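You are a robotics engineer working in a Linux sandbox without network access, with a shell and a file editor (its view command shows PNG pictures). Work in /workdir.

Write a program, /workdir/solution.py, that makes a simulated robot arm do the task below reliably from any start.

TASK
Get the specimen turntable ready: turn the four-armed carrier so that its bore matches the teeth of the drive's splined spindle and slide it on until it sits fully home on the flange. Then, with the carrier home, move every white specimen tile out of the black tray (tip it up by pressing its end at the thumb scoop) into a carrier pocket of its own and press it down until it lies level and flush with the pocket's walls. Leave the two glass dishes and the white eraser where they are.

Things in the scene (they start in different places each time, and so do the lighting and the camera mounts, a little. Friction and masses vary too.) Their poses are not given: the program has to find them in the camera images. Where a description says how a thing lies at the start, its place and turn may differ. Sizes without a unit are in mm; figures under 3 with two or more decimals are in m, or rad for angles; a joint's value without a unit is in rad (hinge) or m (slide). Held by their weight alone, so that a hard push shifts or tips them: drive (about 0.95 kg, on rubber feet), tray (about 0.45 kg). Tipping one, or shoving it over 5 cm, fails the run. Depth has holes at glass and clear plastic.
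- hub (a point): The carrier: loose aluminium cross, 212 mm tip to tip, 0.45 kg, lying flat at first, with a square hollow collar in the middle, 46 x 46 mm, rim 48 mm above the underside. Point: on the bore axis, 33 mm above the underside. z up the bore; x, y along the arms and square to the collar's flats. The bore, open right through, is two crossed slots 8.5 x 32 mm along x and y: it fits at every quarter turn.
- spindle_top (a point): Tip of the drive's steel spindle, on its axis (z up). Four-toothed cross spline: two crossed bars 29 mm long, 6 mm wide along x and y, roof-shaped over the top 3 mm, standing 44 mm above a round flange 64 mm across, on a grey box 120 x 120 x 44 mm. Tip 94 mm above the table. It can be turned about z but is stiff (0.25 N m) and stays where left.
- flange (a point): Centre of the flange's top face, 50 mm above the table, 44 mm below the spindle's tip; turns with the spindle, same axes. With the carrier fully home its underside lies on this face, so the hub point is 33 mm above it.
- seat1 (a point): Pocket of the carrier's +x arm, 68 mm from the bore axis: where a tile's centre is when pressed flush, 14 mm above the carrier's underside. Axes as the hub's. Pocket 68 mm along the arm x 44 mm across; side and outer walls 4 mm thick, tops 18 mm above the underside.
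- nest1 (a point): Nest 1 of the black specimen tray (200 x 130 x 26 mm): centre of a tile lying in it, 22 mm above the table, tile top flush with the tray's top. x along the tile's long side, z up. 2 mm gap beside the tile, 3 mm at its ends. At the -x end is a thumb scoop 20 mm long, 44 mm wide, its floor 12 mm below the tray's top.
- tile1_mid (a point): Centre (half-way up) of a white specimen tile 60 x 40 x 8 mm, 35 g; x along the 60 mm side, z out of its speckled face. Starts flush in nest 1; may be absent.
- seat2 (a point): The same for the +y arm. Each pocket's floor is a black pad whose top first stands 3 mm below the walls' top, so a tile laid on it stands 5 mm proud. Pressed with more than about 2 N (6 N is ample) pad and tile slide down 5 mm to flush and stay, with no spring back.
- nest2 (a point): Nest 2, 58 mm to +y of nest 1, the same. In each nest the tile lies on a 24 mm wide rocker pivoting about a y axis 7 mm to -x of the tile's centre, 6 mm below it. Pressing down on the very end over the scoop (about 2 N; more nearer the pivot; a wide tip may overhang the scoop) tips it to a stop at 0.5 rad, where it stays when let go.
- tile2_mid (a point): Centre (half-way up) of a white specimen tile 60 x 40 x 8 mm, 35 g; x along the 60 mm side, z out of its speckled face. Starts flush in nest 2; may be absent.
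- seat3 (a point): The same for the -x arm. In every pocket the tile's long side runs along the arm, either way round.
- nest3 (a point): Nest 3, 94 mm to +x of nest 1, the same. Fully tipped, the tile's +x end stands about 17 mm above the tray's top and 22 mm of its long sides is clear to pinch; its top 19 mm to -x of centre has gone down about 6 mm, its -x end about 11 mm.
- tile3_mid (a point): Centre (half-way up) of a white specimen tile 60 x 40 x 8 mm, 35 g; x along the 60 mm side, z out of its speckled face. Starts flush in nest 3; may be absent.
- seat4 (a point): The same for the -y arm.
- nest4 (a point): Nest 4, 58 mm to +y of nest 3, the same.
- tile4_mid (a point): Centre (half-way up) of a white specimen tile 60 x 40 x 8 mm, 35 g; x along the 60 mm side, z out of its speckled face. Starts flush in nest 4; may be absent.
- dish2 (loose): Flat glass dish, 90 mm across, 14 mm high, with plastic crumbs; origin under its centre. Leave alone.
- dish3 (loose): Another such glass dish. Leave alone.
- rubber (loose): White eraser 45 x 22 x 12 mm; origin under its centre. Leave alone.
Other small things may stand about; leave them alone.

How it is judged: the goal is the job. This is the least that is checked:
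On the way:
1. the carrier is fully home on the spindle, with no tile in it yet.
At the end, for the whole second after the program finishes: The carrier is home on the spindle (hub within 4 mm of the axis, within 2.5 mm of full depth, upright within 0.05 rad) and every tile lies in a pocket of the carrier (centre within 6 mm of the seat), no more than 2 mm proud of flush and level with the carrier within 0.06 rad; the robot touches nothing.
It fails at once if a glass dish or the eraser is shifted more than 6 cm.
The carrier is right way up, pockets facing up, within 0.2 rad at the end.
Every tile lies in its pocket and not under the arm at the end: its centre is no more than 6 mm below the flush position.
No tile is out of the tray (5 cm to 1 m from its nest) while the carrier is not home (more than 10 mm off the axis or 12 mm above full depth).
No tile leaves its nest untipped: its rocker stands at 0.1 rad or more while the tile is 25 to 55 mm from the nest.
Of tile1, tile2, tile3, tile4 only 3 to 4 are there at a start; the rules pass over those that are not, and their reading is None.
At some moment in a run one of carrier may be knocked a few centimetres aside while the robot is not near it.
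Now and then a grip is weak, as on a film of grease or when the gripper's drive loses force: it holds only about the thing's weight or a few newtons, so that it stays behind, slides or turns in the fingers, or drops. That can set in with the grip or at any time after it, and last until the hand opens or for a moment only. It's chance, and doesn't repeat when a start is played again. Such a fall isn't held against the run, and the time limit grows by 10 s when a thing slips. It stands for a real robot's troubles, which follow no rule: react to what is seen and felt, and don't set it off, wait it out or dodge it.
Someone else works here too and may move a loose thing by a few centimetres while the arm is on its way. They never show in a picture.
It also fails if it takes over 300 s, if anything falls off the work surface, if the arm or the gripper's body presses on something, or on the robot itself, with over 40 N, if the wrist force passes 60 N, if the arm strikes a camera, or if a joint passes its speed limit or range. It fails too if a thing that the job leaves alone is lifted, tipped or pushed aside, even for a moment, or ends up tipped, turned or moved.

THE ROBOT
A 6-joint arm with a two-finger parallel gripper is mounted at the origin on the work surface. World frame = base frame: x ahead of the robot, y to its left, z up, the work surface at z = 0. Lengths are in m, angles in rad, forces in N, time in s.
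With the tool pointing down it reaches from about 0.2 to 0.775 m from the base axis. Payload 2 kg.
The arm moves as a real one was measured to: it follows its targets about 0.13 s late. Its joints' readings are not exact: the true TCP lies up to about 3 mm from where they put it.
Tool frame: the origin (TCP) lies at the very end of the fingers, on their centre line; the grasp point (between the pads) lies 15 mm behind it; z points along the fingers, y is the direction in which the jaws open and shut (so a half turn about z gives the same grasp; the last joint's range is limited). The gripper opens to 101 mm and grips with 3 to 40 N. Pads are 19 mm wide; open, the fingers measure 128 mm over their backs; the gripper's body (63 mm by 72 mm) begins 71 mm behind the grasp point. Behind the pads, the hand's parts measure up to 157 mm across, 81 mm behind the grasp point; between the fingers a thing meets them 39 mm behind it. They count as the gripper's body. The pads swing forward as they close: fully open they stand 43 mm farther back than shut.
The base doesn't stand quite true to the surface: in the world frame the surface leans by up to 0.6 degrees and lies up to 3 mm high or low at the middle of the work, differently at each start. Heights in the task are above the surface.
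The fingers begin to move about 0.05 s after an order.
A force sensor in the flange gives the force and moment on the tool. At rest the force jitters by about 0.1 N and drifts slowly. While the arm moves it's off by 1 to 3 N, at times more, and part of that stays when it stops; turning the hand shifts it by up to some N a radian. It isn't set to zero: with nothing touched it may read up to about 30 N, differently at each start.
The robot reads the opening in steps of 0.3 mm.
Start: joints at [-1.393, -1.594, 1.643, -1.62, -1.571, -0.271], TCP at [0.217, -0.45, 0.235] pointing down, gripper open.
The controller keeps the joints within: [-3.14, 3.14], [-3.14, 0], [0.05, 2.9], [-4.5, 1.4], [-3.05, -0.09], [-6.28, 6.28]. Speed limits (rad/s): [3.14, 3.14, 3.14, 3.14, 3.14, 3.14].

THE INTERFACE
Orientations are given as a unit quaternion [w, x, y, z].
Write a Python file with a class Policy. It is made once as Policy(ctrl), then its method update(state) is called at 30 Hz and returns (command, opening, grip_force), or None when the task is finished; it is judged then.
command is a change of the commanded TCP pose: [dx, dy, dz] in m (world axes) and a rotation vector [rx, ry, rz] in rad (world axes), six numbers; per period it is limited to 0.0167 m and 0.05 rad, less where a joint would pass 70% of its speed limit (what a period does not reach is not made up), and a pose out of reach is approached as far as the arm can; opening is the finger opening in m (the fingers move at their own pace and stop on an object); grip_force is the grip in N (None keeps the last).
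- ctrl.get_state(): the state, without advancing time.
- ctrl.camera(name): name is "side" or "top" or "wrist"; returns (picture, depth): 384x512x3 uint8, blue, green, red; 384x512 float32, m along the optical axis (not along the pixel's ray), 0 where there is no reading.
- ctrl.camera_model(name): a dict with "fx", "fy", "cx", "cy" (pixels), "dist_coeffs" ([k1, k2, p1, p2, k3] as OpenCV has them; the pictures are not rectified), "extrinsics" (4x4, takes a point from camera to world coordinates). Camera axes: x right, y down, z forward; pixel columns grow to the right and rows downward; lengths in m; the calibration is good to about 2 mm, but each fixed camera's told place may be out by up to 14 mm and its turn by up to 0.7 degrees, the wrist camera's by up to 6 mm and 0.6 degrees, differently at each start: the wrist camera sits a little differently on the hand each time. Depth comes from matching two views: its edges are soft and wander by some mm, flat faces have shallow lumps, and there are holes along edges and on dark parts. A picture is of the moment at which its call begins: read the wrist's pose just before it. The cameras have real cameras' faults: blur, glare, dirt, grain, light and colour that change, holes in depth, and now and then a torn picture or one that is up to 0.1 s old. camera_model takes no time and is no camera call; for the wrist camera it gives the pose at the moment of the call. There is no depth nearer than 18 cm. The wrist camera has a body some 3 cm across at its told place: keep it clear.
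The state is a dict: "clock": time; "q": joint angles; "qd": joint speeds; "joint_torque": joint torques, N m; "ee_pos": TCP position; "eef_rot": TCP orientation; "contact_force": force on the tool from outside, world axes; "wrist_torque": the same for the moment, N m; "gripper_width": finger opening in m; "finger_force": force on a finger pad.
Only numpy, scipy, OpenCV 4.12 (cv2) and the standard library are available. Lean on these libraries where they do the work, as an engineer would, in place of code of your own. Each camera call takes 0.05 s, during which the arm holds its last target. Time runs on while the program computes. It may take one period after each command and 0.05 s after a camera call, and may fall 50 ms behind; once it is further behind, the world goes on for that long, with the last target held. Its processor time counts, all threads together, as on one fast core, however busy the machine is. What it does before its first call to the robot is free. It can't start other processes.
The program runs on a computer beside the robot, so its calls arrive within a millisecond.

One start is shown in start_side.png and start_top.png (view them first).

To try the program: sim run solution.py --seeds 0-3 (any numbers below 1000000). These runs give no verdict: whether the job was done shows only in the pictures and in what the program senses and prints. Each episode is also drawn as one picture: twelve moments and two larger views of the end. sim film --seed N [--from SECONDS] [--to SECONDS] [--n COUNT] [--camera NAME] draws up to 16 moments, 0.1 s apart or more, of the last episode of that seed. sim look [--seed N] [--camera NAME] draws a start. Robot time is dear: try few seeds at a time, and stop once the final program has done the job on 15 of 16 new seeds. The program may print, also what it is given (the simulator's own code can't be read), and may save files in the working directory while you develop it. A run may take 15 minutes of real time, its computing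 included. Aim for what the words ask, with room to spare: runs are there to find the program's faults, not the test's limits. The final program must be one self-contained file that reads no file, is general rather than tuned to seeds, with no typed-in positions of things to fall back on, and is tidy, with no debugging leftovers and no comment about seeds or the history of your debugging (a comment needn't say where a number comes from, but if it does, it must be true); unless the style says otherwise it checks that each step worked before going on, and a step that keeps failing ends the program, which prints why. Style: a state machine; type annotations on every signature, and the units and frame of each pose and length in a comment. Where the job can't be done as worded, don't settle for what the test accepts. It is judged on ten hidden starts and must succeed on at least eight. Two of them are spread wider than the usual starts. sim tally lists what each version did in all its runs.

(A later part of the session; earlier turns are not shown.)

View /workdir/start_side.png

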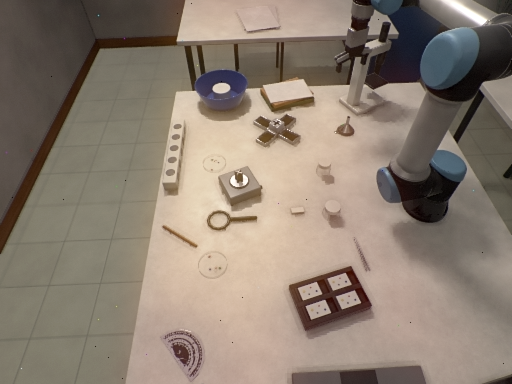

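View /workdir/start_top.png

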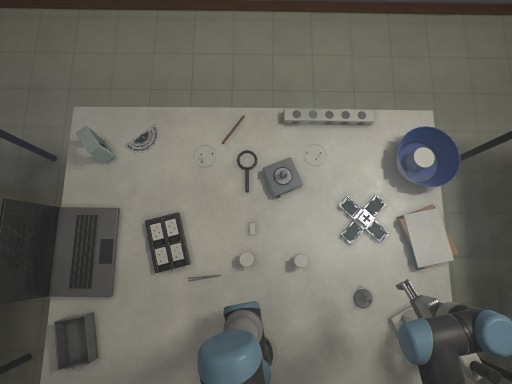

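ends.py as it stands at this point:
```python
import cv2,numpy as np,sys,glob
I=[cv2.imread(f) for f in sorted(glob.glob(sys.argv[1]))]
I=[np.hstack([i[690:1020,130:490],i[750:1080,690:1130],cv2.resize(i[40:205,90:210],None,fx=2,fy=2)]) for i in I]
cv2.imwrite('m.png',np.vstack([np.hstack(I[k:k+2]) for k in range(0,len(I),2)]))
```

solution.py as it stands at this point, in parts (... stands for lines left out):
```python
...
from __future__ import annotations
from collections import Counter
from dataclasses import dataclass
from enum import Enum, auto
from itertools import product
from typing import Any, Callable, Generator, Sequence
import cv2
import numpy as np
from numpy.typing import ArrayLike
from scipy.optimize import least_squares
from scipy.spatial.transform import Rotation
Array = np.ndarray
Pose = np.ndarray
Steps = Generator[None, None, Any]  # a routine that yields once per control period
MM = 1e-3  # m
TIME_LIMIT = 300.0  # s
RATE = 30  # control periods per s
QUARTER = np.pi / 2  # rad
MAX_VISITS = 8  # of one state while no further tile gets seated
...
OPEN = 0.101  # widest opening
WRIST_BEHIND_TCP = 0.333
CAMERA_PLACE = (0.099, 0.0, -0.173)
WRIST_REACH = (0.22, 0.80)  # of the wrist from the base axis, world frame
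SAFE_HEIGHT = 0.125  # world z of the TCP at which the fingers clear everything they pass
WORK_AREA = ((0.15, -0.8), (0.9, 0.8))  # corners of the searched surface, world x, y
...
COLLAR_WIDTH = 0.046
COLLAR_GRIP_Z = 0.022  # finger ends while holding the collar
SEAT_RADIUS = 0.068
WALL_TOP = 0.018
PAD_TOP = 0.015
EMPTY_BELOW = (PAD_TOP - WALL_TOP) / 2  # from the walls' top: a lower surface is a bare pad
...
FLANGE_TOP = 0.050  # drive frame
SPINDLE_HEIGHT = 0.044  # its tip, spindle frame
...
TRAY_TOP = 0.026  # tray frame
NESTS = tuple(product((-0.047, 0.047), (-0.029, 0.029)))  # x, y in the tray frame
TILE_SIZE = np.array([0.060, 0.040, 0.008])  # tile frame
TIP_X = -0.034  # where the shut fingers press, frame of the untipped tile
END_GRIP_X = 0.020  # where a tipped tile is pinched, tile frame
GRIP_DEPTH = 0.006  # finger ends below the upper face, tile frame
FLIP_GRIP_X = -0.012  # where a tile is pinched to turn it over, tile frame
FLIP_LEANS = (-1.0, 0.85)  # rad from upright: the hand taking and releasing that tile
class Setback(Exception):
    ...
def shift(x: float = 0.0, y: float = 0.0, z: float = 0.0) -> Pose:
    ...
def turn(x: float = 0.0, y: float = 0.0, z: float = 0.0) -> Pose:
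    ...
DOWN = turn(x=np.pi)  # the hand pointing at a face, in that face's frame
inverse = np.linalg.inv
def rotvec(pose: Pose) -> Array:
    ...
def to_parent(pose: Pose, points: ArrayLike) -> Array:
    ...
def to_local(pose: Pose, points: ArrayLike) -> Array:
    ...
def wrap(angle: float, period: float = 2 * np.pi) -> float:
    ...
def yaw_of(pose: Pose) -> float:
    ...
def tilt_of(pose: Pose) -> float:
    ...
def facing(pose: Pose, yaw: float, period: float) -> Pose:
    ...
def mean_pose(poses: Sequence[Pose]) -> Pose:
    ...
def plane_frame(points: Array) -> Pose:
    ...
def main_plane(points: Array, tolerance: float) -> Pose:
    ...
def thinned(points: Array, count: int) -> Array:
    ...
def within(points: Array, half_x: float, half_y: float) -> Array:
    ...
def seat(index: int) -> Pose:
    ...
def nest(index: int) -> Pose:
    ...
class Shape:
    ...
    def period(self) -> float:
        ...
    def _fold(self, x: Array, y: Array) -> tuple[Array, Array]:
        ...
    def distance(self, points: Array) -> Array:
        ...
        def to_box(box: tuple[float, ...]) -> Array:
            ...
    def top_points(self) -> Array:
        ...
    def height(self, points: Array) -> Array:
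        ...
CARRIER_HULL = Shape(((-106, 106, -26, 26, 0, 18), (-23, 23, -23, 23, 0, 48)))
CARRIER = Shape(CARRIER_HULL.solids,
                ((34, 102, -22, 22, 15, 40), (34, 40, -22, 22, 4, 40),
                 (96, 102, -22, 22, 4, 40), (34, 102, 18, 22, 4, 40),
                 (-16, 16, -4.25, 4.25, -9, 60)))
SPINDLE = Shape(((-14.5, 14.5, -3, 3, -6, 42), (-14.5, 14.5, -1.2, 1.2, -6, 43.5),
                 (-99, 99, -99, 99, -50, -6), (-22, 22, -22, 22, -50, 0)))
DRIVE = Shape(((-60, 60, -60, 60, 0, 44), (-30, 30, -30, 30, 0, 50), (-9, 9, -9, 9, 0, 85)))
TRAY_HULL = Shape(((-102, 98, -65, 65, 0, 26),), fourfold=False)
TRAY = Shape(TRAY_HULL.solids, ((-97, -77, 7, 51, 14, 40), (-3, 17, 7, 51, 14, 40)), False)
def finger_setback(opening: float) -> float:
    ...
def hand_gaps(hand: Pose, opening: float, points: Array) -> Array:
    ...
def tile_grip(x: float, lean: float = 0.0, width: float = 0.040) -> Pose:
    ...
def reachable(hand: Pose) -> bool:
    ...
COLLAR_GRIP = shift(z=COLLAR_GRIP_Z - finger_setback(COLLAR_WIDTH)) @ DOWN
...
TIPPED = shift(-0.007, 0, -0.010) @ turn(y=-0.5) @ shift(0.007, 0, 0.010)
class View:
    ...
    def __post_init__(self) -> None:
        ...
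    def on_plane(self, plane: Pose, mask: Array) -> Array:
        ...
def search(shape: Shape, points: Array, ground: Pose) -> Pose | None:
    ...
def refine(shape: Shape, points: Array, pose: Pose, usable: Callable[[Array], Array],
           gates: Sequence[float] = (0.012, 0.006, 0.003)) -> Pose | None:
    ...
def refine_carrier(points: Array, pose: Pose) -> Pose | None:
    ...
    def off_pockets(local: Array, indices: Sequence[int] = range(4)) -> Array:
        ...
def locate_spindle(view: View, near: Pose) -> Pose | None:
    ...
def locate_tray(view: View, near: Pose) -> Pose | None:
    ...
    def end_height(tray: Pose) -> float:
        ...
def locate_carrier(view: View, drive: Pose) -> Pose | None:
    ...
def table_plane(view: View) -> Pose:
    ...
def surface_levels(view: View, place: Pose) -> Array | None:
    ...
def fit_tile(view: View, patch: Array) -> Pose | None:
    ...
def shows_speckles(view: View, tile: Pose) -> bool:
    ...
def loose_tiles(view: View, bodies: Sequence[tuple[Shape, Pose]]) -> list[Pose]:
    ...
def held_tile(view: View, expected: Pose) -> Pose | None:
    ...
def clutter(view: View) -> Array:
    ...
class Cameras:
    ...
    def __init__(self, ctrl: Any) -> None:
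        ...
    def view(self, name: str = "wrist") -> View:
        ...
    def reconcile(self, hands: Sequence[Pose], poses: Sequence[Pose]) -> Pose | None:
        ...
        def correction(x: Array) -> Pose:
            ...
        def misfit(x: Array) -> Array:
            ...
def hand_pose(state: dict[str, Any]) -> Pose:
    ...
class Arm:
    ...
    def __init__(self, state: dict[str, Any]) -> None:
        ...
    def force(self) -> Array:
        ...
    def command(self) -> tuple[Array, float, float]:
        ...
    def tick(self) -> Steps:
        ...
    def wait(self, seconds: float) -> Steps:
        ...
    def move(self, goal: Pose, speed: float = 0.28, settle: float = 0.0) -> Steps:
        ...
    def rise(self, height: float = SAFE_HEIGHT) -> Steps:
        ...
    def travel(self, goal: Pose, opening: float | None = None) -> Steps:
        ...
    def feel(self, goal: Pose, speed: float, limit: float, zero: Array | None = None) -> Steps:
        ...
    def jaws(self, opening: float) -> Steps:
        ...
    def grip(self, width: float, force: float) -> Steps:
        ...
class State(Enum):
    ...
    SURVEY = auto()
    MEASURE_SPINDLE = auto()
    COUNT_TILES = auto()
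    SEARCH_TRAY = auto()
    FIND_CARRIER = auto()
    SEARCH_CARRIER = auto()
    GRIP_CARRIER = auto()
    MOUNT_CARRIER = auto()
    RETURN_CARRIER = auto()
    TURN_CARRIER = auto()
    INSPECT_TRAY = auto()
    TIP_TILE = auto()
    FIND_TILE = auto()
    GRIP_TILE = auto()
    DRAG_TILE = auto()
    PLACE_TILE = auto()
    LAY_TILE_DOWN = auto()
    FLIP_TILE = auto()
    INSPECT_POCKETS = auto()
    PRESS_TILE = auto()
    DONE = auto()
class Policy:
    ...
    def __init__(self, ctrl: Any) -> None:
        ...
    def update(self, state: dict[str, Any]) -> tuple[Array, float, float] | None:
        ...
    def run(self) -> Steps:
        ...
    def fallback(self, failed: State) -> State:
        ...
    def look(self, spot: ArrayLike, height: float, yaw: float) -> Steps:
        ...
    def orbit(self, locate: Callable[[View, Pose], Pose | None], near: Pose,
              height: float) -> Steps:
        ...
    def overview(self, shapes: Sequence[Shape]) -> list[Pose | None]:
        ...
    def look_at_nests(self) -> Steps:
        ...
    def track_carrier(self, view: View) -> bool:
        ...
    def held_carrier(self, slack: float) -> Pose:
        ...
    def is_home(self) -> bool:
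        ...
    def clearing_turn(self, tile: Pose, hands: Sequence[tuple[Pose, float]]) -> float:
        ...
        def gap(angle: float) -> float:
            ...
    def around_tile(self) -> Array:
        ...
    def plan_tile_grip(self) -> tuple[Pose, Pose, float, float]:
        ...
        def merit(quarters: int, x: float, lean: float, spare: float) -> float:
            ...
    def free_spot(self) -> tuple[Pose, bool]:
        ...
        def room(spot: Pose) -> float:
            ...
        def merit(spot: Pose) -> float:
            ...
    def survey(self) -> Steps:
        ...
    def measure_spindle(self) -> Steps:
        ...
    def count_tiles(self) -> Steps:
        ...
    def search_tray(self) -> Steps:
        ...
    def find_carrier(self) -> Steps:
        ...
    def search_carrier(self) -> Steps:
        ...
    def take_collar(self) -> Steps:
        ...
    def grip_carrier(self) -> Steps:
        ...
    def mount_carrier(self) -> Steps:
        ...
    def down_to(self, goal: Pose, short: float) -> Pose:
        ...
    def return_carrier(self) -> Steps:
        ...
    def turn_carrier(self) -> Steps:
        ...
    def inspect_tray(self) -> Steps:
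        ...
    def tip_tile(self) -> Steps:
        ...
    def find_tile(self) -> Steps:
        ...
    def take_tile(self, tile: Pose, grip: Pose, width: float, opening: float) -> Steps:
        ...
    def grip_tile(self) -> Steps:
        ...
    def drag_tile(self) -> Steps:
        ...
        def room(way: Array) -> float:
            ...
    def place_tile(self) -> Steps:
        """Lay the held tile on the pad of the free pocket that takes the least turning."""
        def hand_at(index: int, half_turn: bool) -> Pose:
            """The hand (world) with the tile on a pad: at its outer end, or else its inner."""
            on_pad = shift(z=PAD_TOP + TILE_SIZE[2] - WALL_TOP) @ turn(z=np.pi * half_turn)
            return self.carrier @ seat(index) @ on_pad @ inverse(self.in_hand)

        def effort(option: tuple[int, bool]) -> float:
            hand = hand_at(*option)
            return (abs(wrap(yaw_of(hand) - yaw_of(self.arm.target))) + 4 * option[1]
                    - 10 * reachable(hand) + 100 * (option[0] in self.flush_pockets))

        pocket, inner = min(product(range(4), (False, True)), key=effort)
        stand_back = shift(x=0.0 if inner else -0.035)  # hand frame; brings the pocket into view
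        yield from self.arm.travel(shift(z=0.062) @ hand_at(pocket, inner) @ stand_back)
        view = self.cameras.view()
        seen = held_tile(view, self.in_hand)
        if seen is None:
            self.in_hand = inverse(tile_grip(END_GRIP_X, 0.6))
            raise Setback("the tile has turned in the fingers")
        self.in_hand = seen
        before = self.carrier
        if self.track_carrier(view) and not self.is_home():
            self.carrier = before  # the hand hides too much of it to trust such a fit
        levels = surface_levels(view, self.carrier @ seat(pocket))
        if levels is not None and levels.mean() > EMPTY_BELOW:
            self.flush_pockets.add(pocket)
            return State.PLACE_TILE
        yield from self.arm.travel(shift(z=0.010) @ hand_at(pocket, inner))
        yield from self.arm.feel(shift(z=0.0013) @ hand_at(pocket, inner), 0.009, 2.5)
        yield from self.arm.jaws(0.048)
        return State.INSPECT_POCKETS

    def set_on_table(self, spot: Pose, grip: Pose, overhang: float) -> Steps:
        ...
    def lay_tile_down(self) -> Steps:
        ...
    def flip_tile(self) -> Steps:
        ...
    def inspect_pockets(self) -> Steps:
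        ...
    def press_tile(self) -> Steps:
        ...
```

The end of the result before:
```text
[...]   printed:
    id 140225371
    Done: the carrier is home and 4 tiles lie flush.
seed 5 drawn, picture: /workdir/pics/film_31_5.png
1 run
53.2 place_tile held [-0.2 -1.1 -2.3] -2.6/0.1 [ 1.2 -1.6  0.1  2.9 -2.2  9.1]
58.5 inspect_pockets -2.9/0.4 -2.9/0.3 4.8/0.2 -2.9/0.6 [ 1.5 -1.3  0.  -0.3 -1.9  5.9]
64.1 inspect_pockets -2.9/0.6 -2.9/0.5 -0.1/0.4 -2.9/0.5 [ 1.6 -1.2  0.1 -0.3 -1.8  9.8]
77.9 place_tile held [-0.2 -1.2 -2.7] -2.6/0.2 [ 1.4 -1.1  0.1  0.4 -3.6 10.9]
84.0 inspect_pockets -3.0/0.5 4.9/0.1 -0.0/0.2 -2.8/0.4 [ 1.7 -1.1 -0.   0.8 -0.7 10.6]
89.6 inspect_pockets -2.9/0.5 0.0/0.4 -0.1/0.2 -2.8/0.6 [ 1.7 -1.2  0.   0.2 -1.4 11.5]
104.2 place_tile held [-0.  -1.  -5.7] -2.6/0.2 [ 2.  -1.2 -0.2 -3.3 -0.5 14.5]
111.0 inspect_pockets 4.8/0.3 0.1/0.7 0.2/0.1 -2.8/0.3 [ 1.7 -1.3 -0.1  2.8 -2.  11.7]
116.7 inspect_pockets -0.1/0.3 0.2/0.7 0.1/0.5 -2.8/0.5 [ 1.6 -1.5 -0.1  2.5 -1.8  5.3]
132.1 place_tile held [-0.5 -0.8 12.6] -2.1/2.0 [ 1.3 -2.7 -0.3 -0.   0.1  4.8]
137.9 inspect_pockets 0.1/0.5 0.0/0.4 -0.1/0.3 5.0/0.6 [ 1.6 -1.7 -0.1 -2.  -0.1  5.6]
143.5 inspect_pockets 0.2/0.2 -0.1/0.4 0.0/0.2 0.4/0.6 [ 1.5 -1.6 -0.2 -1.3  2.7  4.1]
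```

```bash
cd /workdir; sed -i 's/levels is not None and levels.mean() > EMPTY_BELOW/levels is not None and levels.min() > EMPTY_BELOW/' solution.py; python3 - <<'E'
import ast,re
s=open('solution.py').read();t=ast.parse(s)
for n in ast.walk(t):
    if isinstance(n,ast.FunctionDef):
        if n.returns is None or any(a.annotation is None and a.arg!='self' for a in n.args.args): print('annot',n.name)
for w in set(re.findall(r'^(?:def |class )?([A-Za-z_]+)(?: =|\()',s,re.M)):
    if len(re.findall(r'\b'+w+r'\b',s))<2: print('unused',w)
print(len(s.splitlines()),[l for l in s.splitlines() if len(l)>100])
E
sed -n 1,70p solution.py; md5sum solution.py; sim run solution.py --seeds 2000-2007
```

```text
1443 []
"""Mount the carrier on the drive's spindle and load it with the tiles from the tray.

Units are m, rad, s and N unless a comment says otherwise. A Pose is a 4x4 matrix
that takes points from a thing's own frame to the world frame, unless a comment names
another parent frame. The things' own frames, all with z up when they lie normally:
  carrier  on the bore axis at the underside, x and y along the arms
  spindle  centre of the flange's top face, x and y along the teeth
  drive    on the table under the centre of the box, x and y square to its sides
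  tray     on the table under the middle of the four nests, scoops towards -x
  tile     centre of its upper face, x along the long side
  hand     the tool frame: z along the fingers, jaws along y, camera on the +x side
"""
from __future__ import annotations

from collections import Counter
from dataclasses import dataclass
from enum import Enum, auto
from itertools import product
from typing import Any, Callable, Generator, Sequence

import cv2
import numpy as np
from numpy.typing import ArrayLike
from scipy.optimize import least_squares
from scipy.spatial.transform import Rotation

Array = np.ndarray
Pose = np.ndarray
Steps = Generator[None, None, Any]  # a routine that yields once per control period

MM = 1e-3  # m
TIME_LIMIT = 300.0  # s
RATE = 30  # control periods per s
QUARTER = np.pi / 2  # rad
MAX_VISITS = 8  # of one state while no further tile gets seated

# The hand. Lengths in m, hand frame, unless noted.
OPEN = 0.101  # widest opening
WRIST_BEHIND_TCP = 0.333
CAMERA_PLACE = (0.099, 0.0, -0.173)
WRIST_REACH = (0.22, 0.80)  # of the wrist from the base axis, world frame
SAFE_HEIGHT = 0.125  # world z of the TCP at which the fingers clear everything they pass
WORK_AREA = ((0.15, -0.8), (0.9, 0.8))  # corners of the searched surface, world x, y

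# The carrier. Lengths in m, carrier frame.
COLLAR_WIDTH = 0.046
COLLAR_GRIP_Z = 0.022  # finger ends while holding the collar
SEAT_RADIUS = 0.068
WALL_TOP = 0.018
PAD_TOP = 0.015
EMPTY_BELOW = (PAD_TOP - WALL_TOP) / 2  # from the walls' top: a lower surface is a bare pad

# The drive. Lengths in m.
FLANGE_TOP = 0.050  # drive frame
SPINDLE_HEIGHT = 0.044  # its tip, spindle frame

# Tray and tiles. Lengths in m.
TRAY_TOP = 0.026  # tray frame
NESTS = tuple(product((-0.047, 0.047), (-0.029, 0.029)))  # x, y in the tray frame
TILE_SIZE = np.array([0.060, 0.040, 0.008])  # tile frame
TIP_X = -0.034  # where the shut fingers press, frame of the untipped tile
END_GRIP_X = 0.020  # where a tipped tile is pinched, tile frame
GRIP_DEPTH = 0.006  # finger ends below the upper face, tile frame
FLIP_GRIP_X = -0.012  # where a tile is pinched to turn it over, tile frame
FLIP_LEANS = (-1.0, 0.85)  # rad from upright: the hand taking and releasing that tile


class Setback(Exception):
    """A step didn't work; the message says how."""

bc9b1a1189cd0be56dec69edec7921af  solution.py
seed 2000: ran (149.64 s, 1.79 s of it while the program computed)
  peaks (forces smoothed over 0.04 s; joint_speed as a share of its limit): {'wrist_N': 8.31, 'joint_speed': 0.52}; upsets: ['carrier was moved 18 mm at 1.7 s', 'carrier knocked at 42.9 s']
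  printed:
    Done: the carrier is home and 4 tiles lie flush.
seed 2001: ran (121.38 s, 1.67 s of it while the program computed)
  peaks (forces smoothed over 0.04 s; joint_speed as a share of its limit): {'wrist_N': 7.61, 'joint_speed': 0.51}
  printed:
    Done: the carrier is home and 3 tiles lie flush.
seed 2002: ran (119.63 s, 1.62 s of it while the program computed)
  peaks (forces smoothed over 0.04 s; joint_speed as a share of its limit): {'wrist_N': 7.62, 'joint_speed': 0.51}
  printed:
    Done: the carrier is home and 3 tiles lie flush.
seed 2003: ran (147.92 s, 1.88 s of it while the program computed)
  peaks (forces smoothed over 0.04 s; joint_speed as a share of its limit): {'wrist_N': 8.56, 'joint_speed': 0.51}
  printed:
    Done: the carrier is home and 4 tiles lie flush.
seed 2004: ran (144.91 s, 1.84 s of it while the program computed)
  peaks (forces smoothed over 0.04 s; joint_speed as a share of its limit): {'wrist_N': 8.56, 'joint_speed': 0.65}; upsets: ['carrier was moved 35 mm at 17.3 s', 'carrier knocked at 67.6 s']
  printed:
    Done: the carrier is home and 4 tiles lie flush.
seed 2005: ran (120.26 s, 1.81 s of it while the program computed)
  peaks (forces smoothed over 0.04 s; joint_speed as a share of its limit): {'wrist_N': 8.19, 'joint_speed': 0.55}; upsets: ['carrier was moved 27 mm at 16.9 s', 'carrier knocked at 46.0 s']
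  printed:
    Done: the carrier is home and 3 tiles lie flush.
seed 2006: ran (147.44 s, 1.94 s of it while the program computed)
  peaks (forces smoothed over 0.04 s; joint_speed as a share of its limit): {'wrist_N': 8.5, 'joint_speed': 0.55}; upsets: ['carrier was moved 24 mm at 17.9 s', 'carrier knocked at 43.3 s']
  printed:
    Done: the carrier is home and 4 tiles lie flush.
seed 2007: ran (118.67 s, 1.92 s of it while the program computed)
  peaks (forces smoothed over 0.04 s; joint_speed as a share of its limit): {'wrist_N': 8.46, 'joint_speed': 0.48}; upsets: ['carrier was moved 34 mm at 17.8 s', 'carrier knocked at 42.6 s']
  printed:
    Done: the carrier is home and 3 tiles lie flush.
seed 2000 drawn, picture: /workdir/pics/film_39_2000.png
seed 2001 drawn, picture: /workdir/pics/film_39_2001.png
seed 2002 drawn, picture: /workdir/pics/film_39_2002.png
seed 2003 drawn, picture: /workdir/pics/film_39_2003.png
seed 2004 drawn, picture: /workdir/pics/film_39_2004.png
seed 2005 drawn, picture: /workdir/pics/film_39_2005.png
seed 2006 drawn, picture: /workdir/pics/film_39_2006.png
seed 2007 drawn, picture: /workdir/pics/film_39_2007.png
8 run
```

```bash
cd /workdir; python3 ends.py 'pics/film_39_*'; cp m.png m0.png; sim run solution.py --seeds 2008-2015 | tee /tmp/o; python3 ends.py "$(grep -o 'pics/film_[0-9]*_' /tmp/o | head -1)*"; sim tally | tail -8
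```

View /workdir/m0.png

View /workdir/m.png

```text
seed 2008: ran (150.26 s, 1.93 s of it while the program computed)
  peaks (forces smoothed over 0.04 s; joint_speed as a share of its limit): {'wrist_N': 9.49, 'joint_speed': 0.62}; upsets: ['carrier knocked at 49.3 s']
  printed:
    Done: the carrier is home and 4 tiles lie flush.
seed 2009: ran (121.73 s, 2.03 s of it while the program computed)
  peaks (forces smoothed over 0.04 s; joint_speed as a share of its limit): {'wrist_N': 8.72, 'joint_speed': 0.49}; upsets: ['carrier was moved 31 mm at 16.7 s', 'carrier knocked at 45.5 s']
  printed:
    101.6 s, GRIP_TILE: it slipped out of the fingers.
    Done: the carrier is home and 3 tiles lie flush.
seed 2010: ran (123.98 s, 1.87 s of it while the program computed)
  peaks (forces smoothed over 0.04 s; joint_speed as a share of its limit): {'wrist_N': 8.66, 'joint_speed': 0.58}; upsets: ['carrier knocked at 43.6 s']
  printed:
    Done: the carrier is home and 3 tiles lie flush.
seed 2011: ran (154.42 s, 1.92 s of it while the program computed)
  peaks (forces smoothed over 0.04 s; joint_speed as a share of its limit): {'wrist_N': 8.08, 'joint_speed': 0.53}; upsets: ['carrier was moved 30 mm at 1.8 s', 'carrier knocked at 42.7 s']
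  printed:
    Done: the carrier is home and 4 tiles lie flush.
seed 2012: ran (119.3 s, 1.72 s of it while the program computed)
  peaks (forces smoothed over 0.04 s; joint_speed as a share of its limit): {'wrist_N': 8.99, 'joint_speed': 0.48}; upsets: ['carrier knocked at 68.4 s']
  printed:
    Done: the carrier is home and 3 tiles lie flush.
seed 2013: ran (158.85 s, 2.42 s of it while the program computed)
  peaks (forces smoothed over 0.04 s; joint_speed as a share of its limit): {'wrist_N': 14.77, 'joint_speed': 0.58}; upsets: ['carrier was moved 24 mm at 1.7 s', 'carrier knocked at 54.8 s']
  printed:
    29.0 s, GRIP_CARRIER: the carrier has shifted in the fingers.
    Done: the carrier is home and 4 tiles lie flush.
seed 2014: ran (119.34 s, 1.79 s of it while the program computed)
  peaks (forces smoothed over 0.04 s; joint_speed as a share of its limit): {'wrist_N': 7.37, 'joint_speed': 0.48}; upsets: ['carrier was moved 28 mm at 2.0 s', 'carrier knocked at 13.8 s']
  printed:
    Done: the carrier is home and 3 tiles lie flush.
seed 2015: ran (120.68 s, 1.87 s of it while the program computed)
  peaks (forces smoothed over 0.04 s; joint_speed as a share of its limit): {'wrist_N': 7.5, 'joint_speed': 0.57}; upsets: ['carrier was moved 31 mm at 18.4 s']
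  printed:
    Done: the carrier is home and 3 tiles lie flush.
seed 2008 drawn, picture: /workdir/pics/film_47_2008.png
seed 2009 drawn, picture: /workdir/pics/film_47_2009.png
seed 2010 drawn, picture: /workdir/pics/film_47_2010.png
seed 2011 drawn, picture: /workdir/pics/film_47_2011.png
seed 2012 drawn, picture: /workdir/pics/film_47_2012.png
seed 2013 drawn, picture: /workdir/pics/film_47_2013.png
seed 2014 drawn, picture: /workdir/pics/film_47_2014.png
seed 2015 drawn, picture: /workdir/pics/film_47_2015.png
8 run
version 4, dev.py: 4 runs, on seeds 0,11-13; peak wrist force 11 N, highest fall 0 mm, largest shift of a thing to be left alone 7 mm
version 5, dev2.py: 3 runs, on seeds 1-3; peak wrist force 11 N, highest fall 80 mm, largest shift of a thing to be left alone 81 mm
version 6, dev2.py: 4 runs, on seeds 3-6; peak wrist force 12 N, highest fall 50 mm, largest shift of a thing to be left alone 199 mm
version 7, dev2.py: 4 runs, on seeds 5-8; peak wrist force 10 N, highest fall 89 mm, largest shift of a thing to be left alone 3 mm
version 8, dev3.py: 2 runs, on seeds 9-10; peak wrist force 13 N, highest fall 5 mm, largest shift of a thing to be left alone 1 mm
version 9, solution.py: 8 runs, on seeds 100-107; peak wrist force 11 N, highest fall 0 mm, largest shift of a thing to be left alone 1 mm
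version 10, dev.py: 1 runs, on seeds 5; peak wrist force 8 N, highest fall 0 mm, largest shift of a thing to be left alone 0 mm
version 11, solution.py as it stands: 16 runs, on seeds 2000-2015; peak wrist force 15 N, highest fall 0 mm, largest shift of a thing to be left alone 0 mm
```

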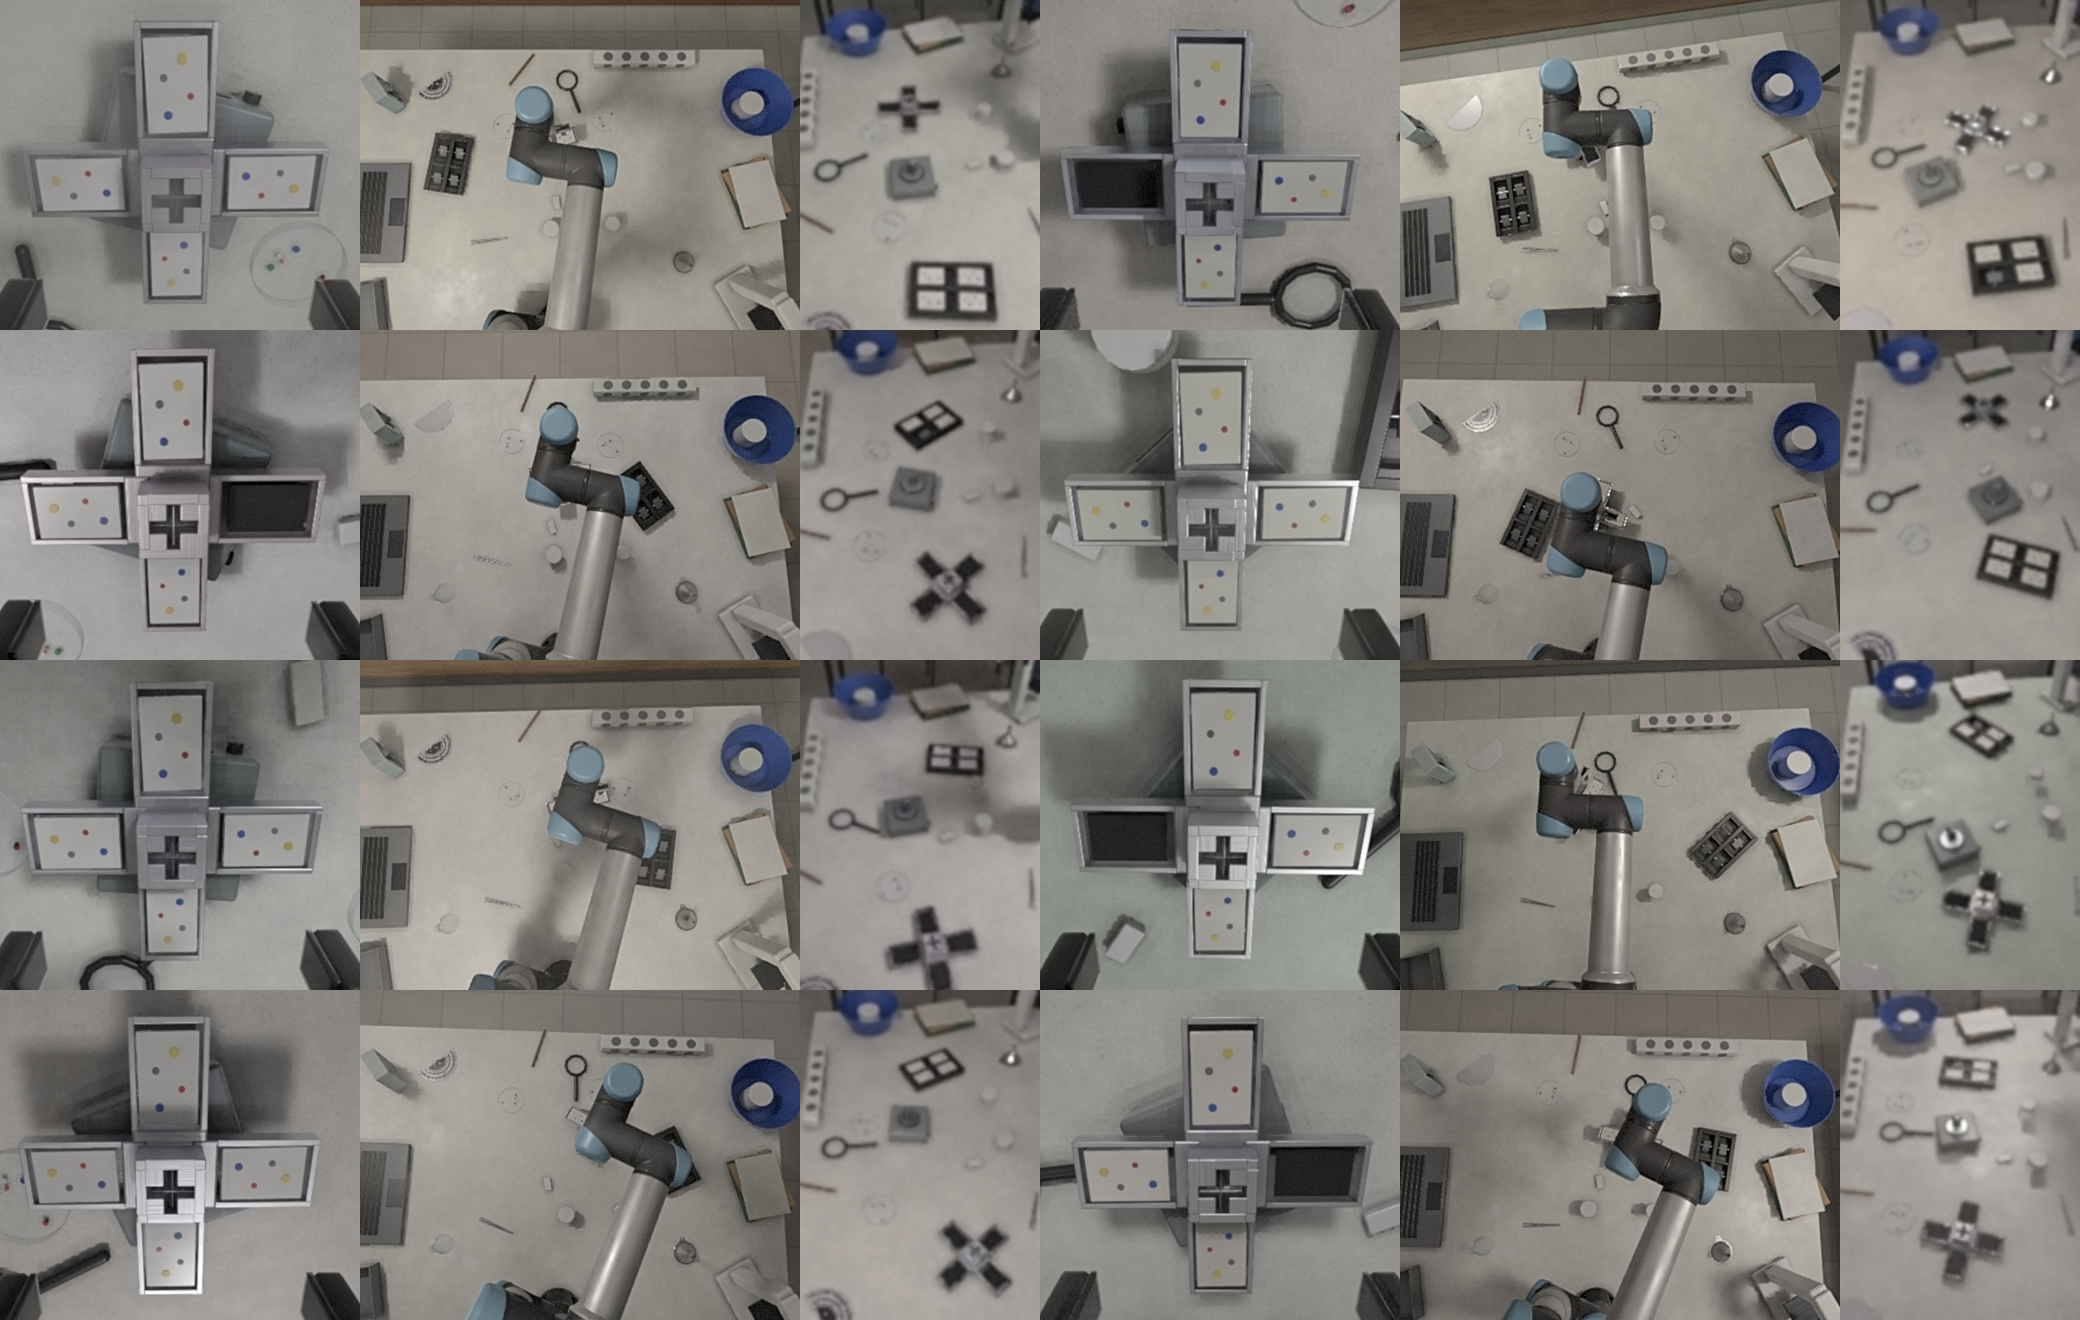

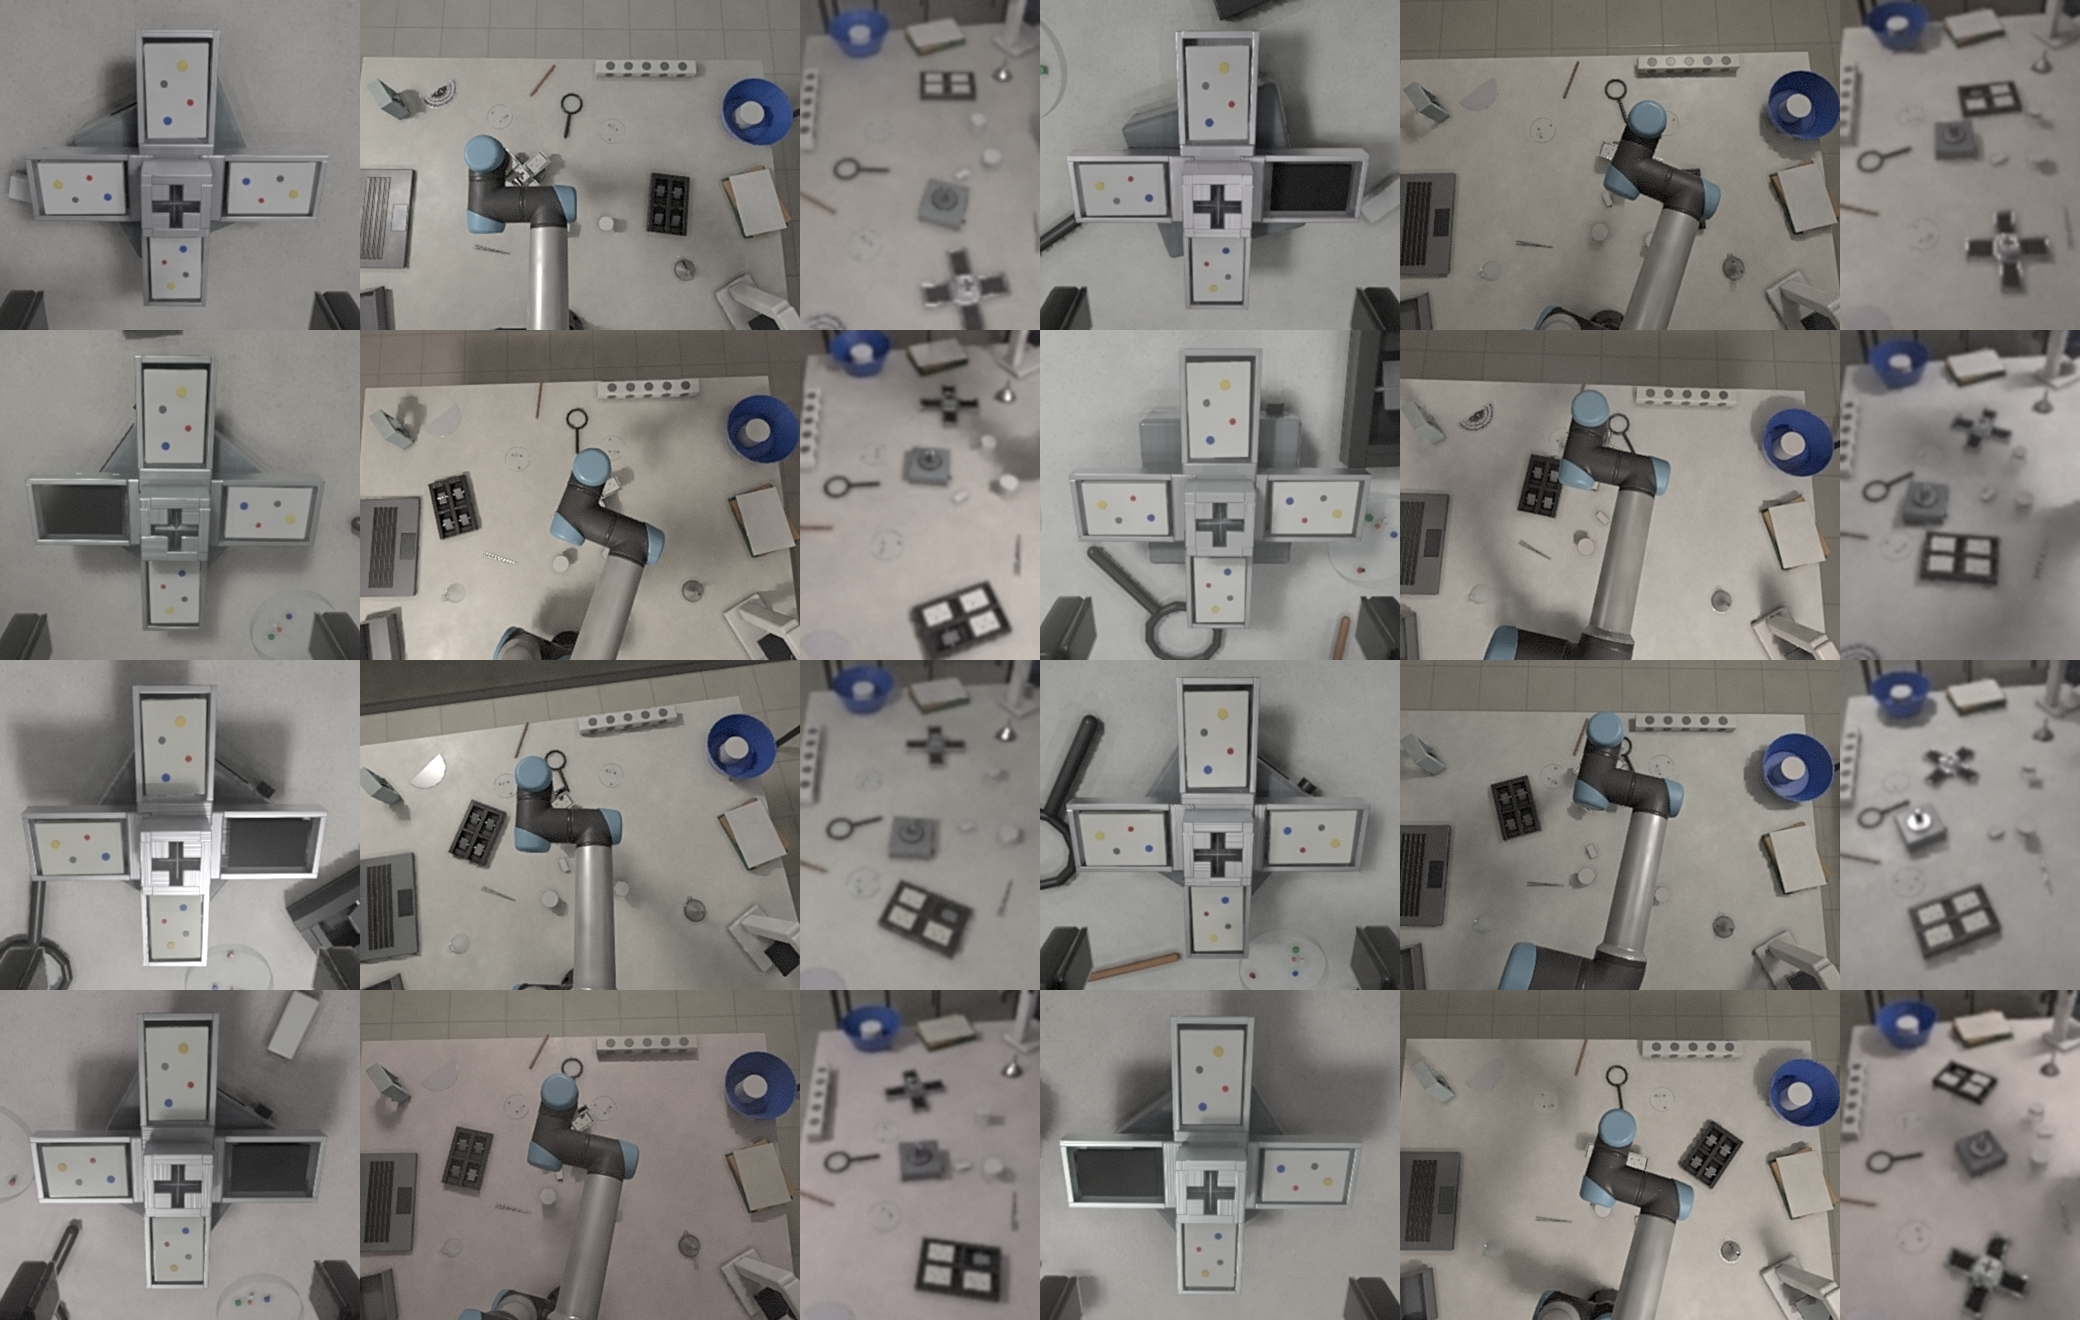

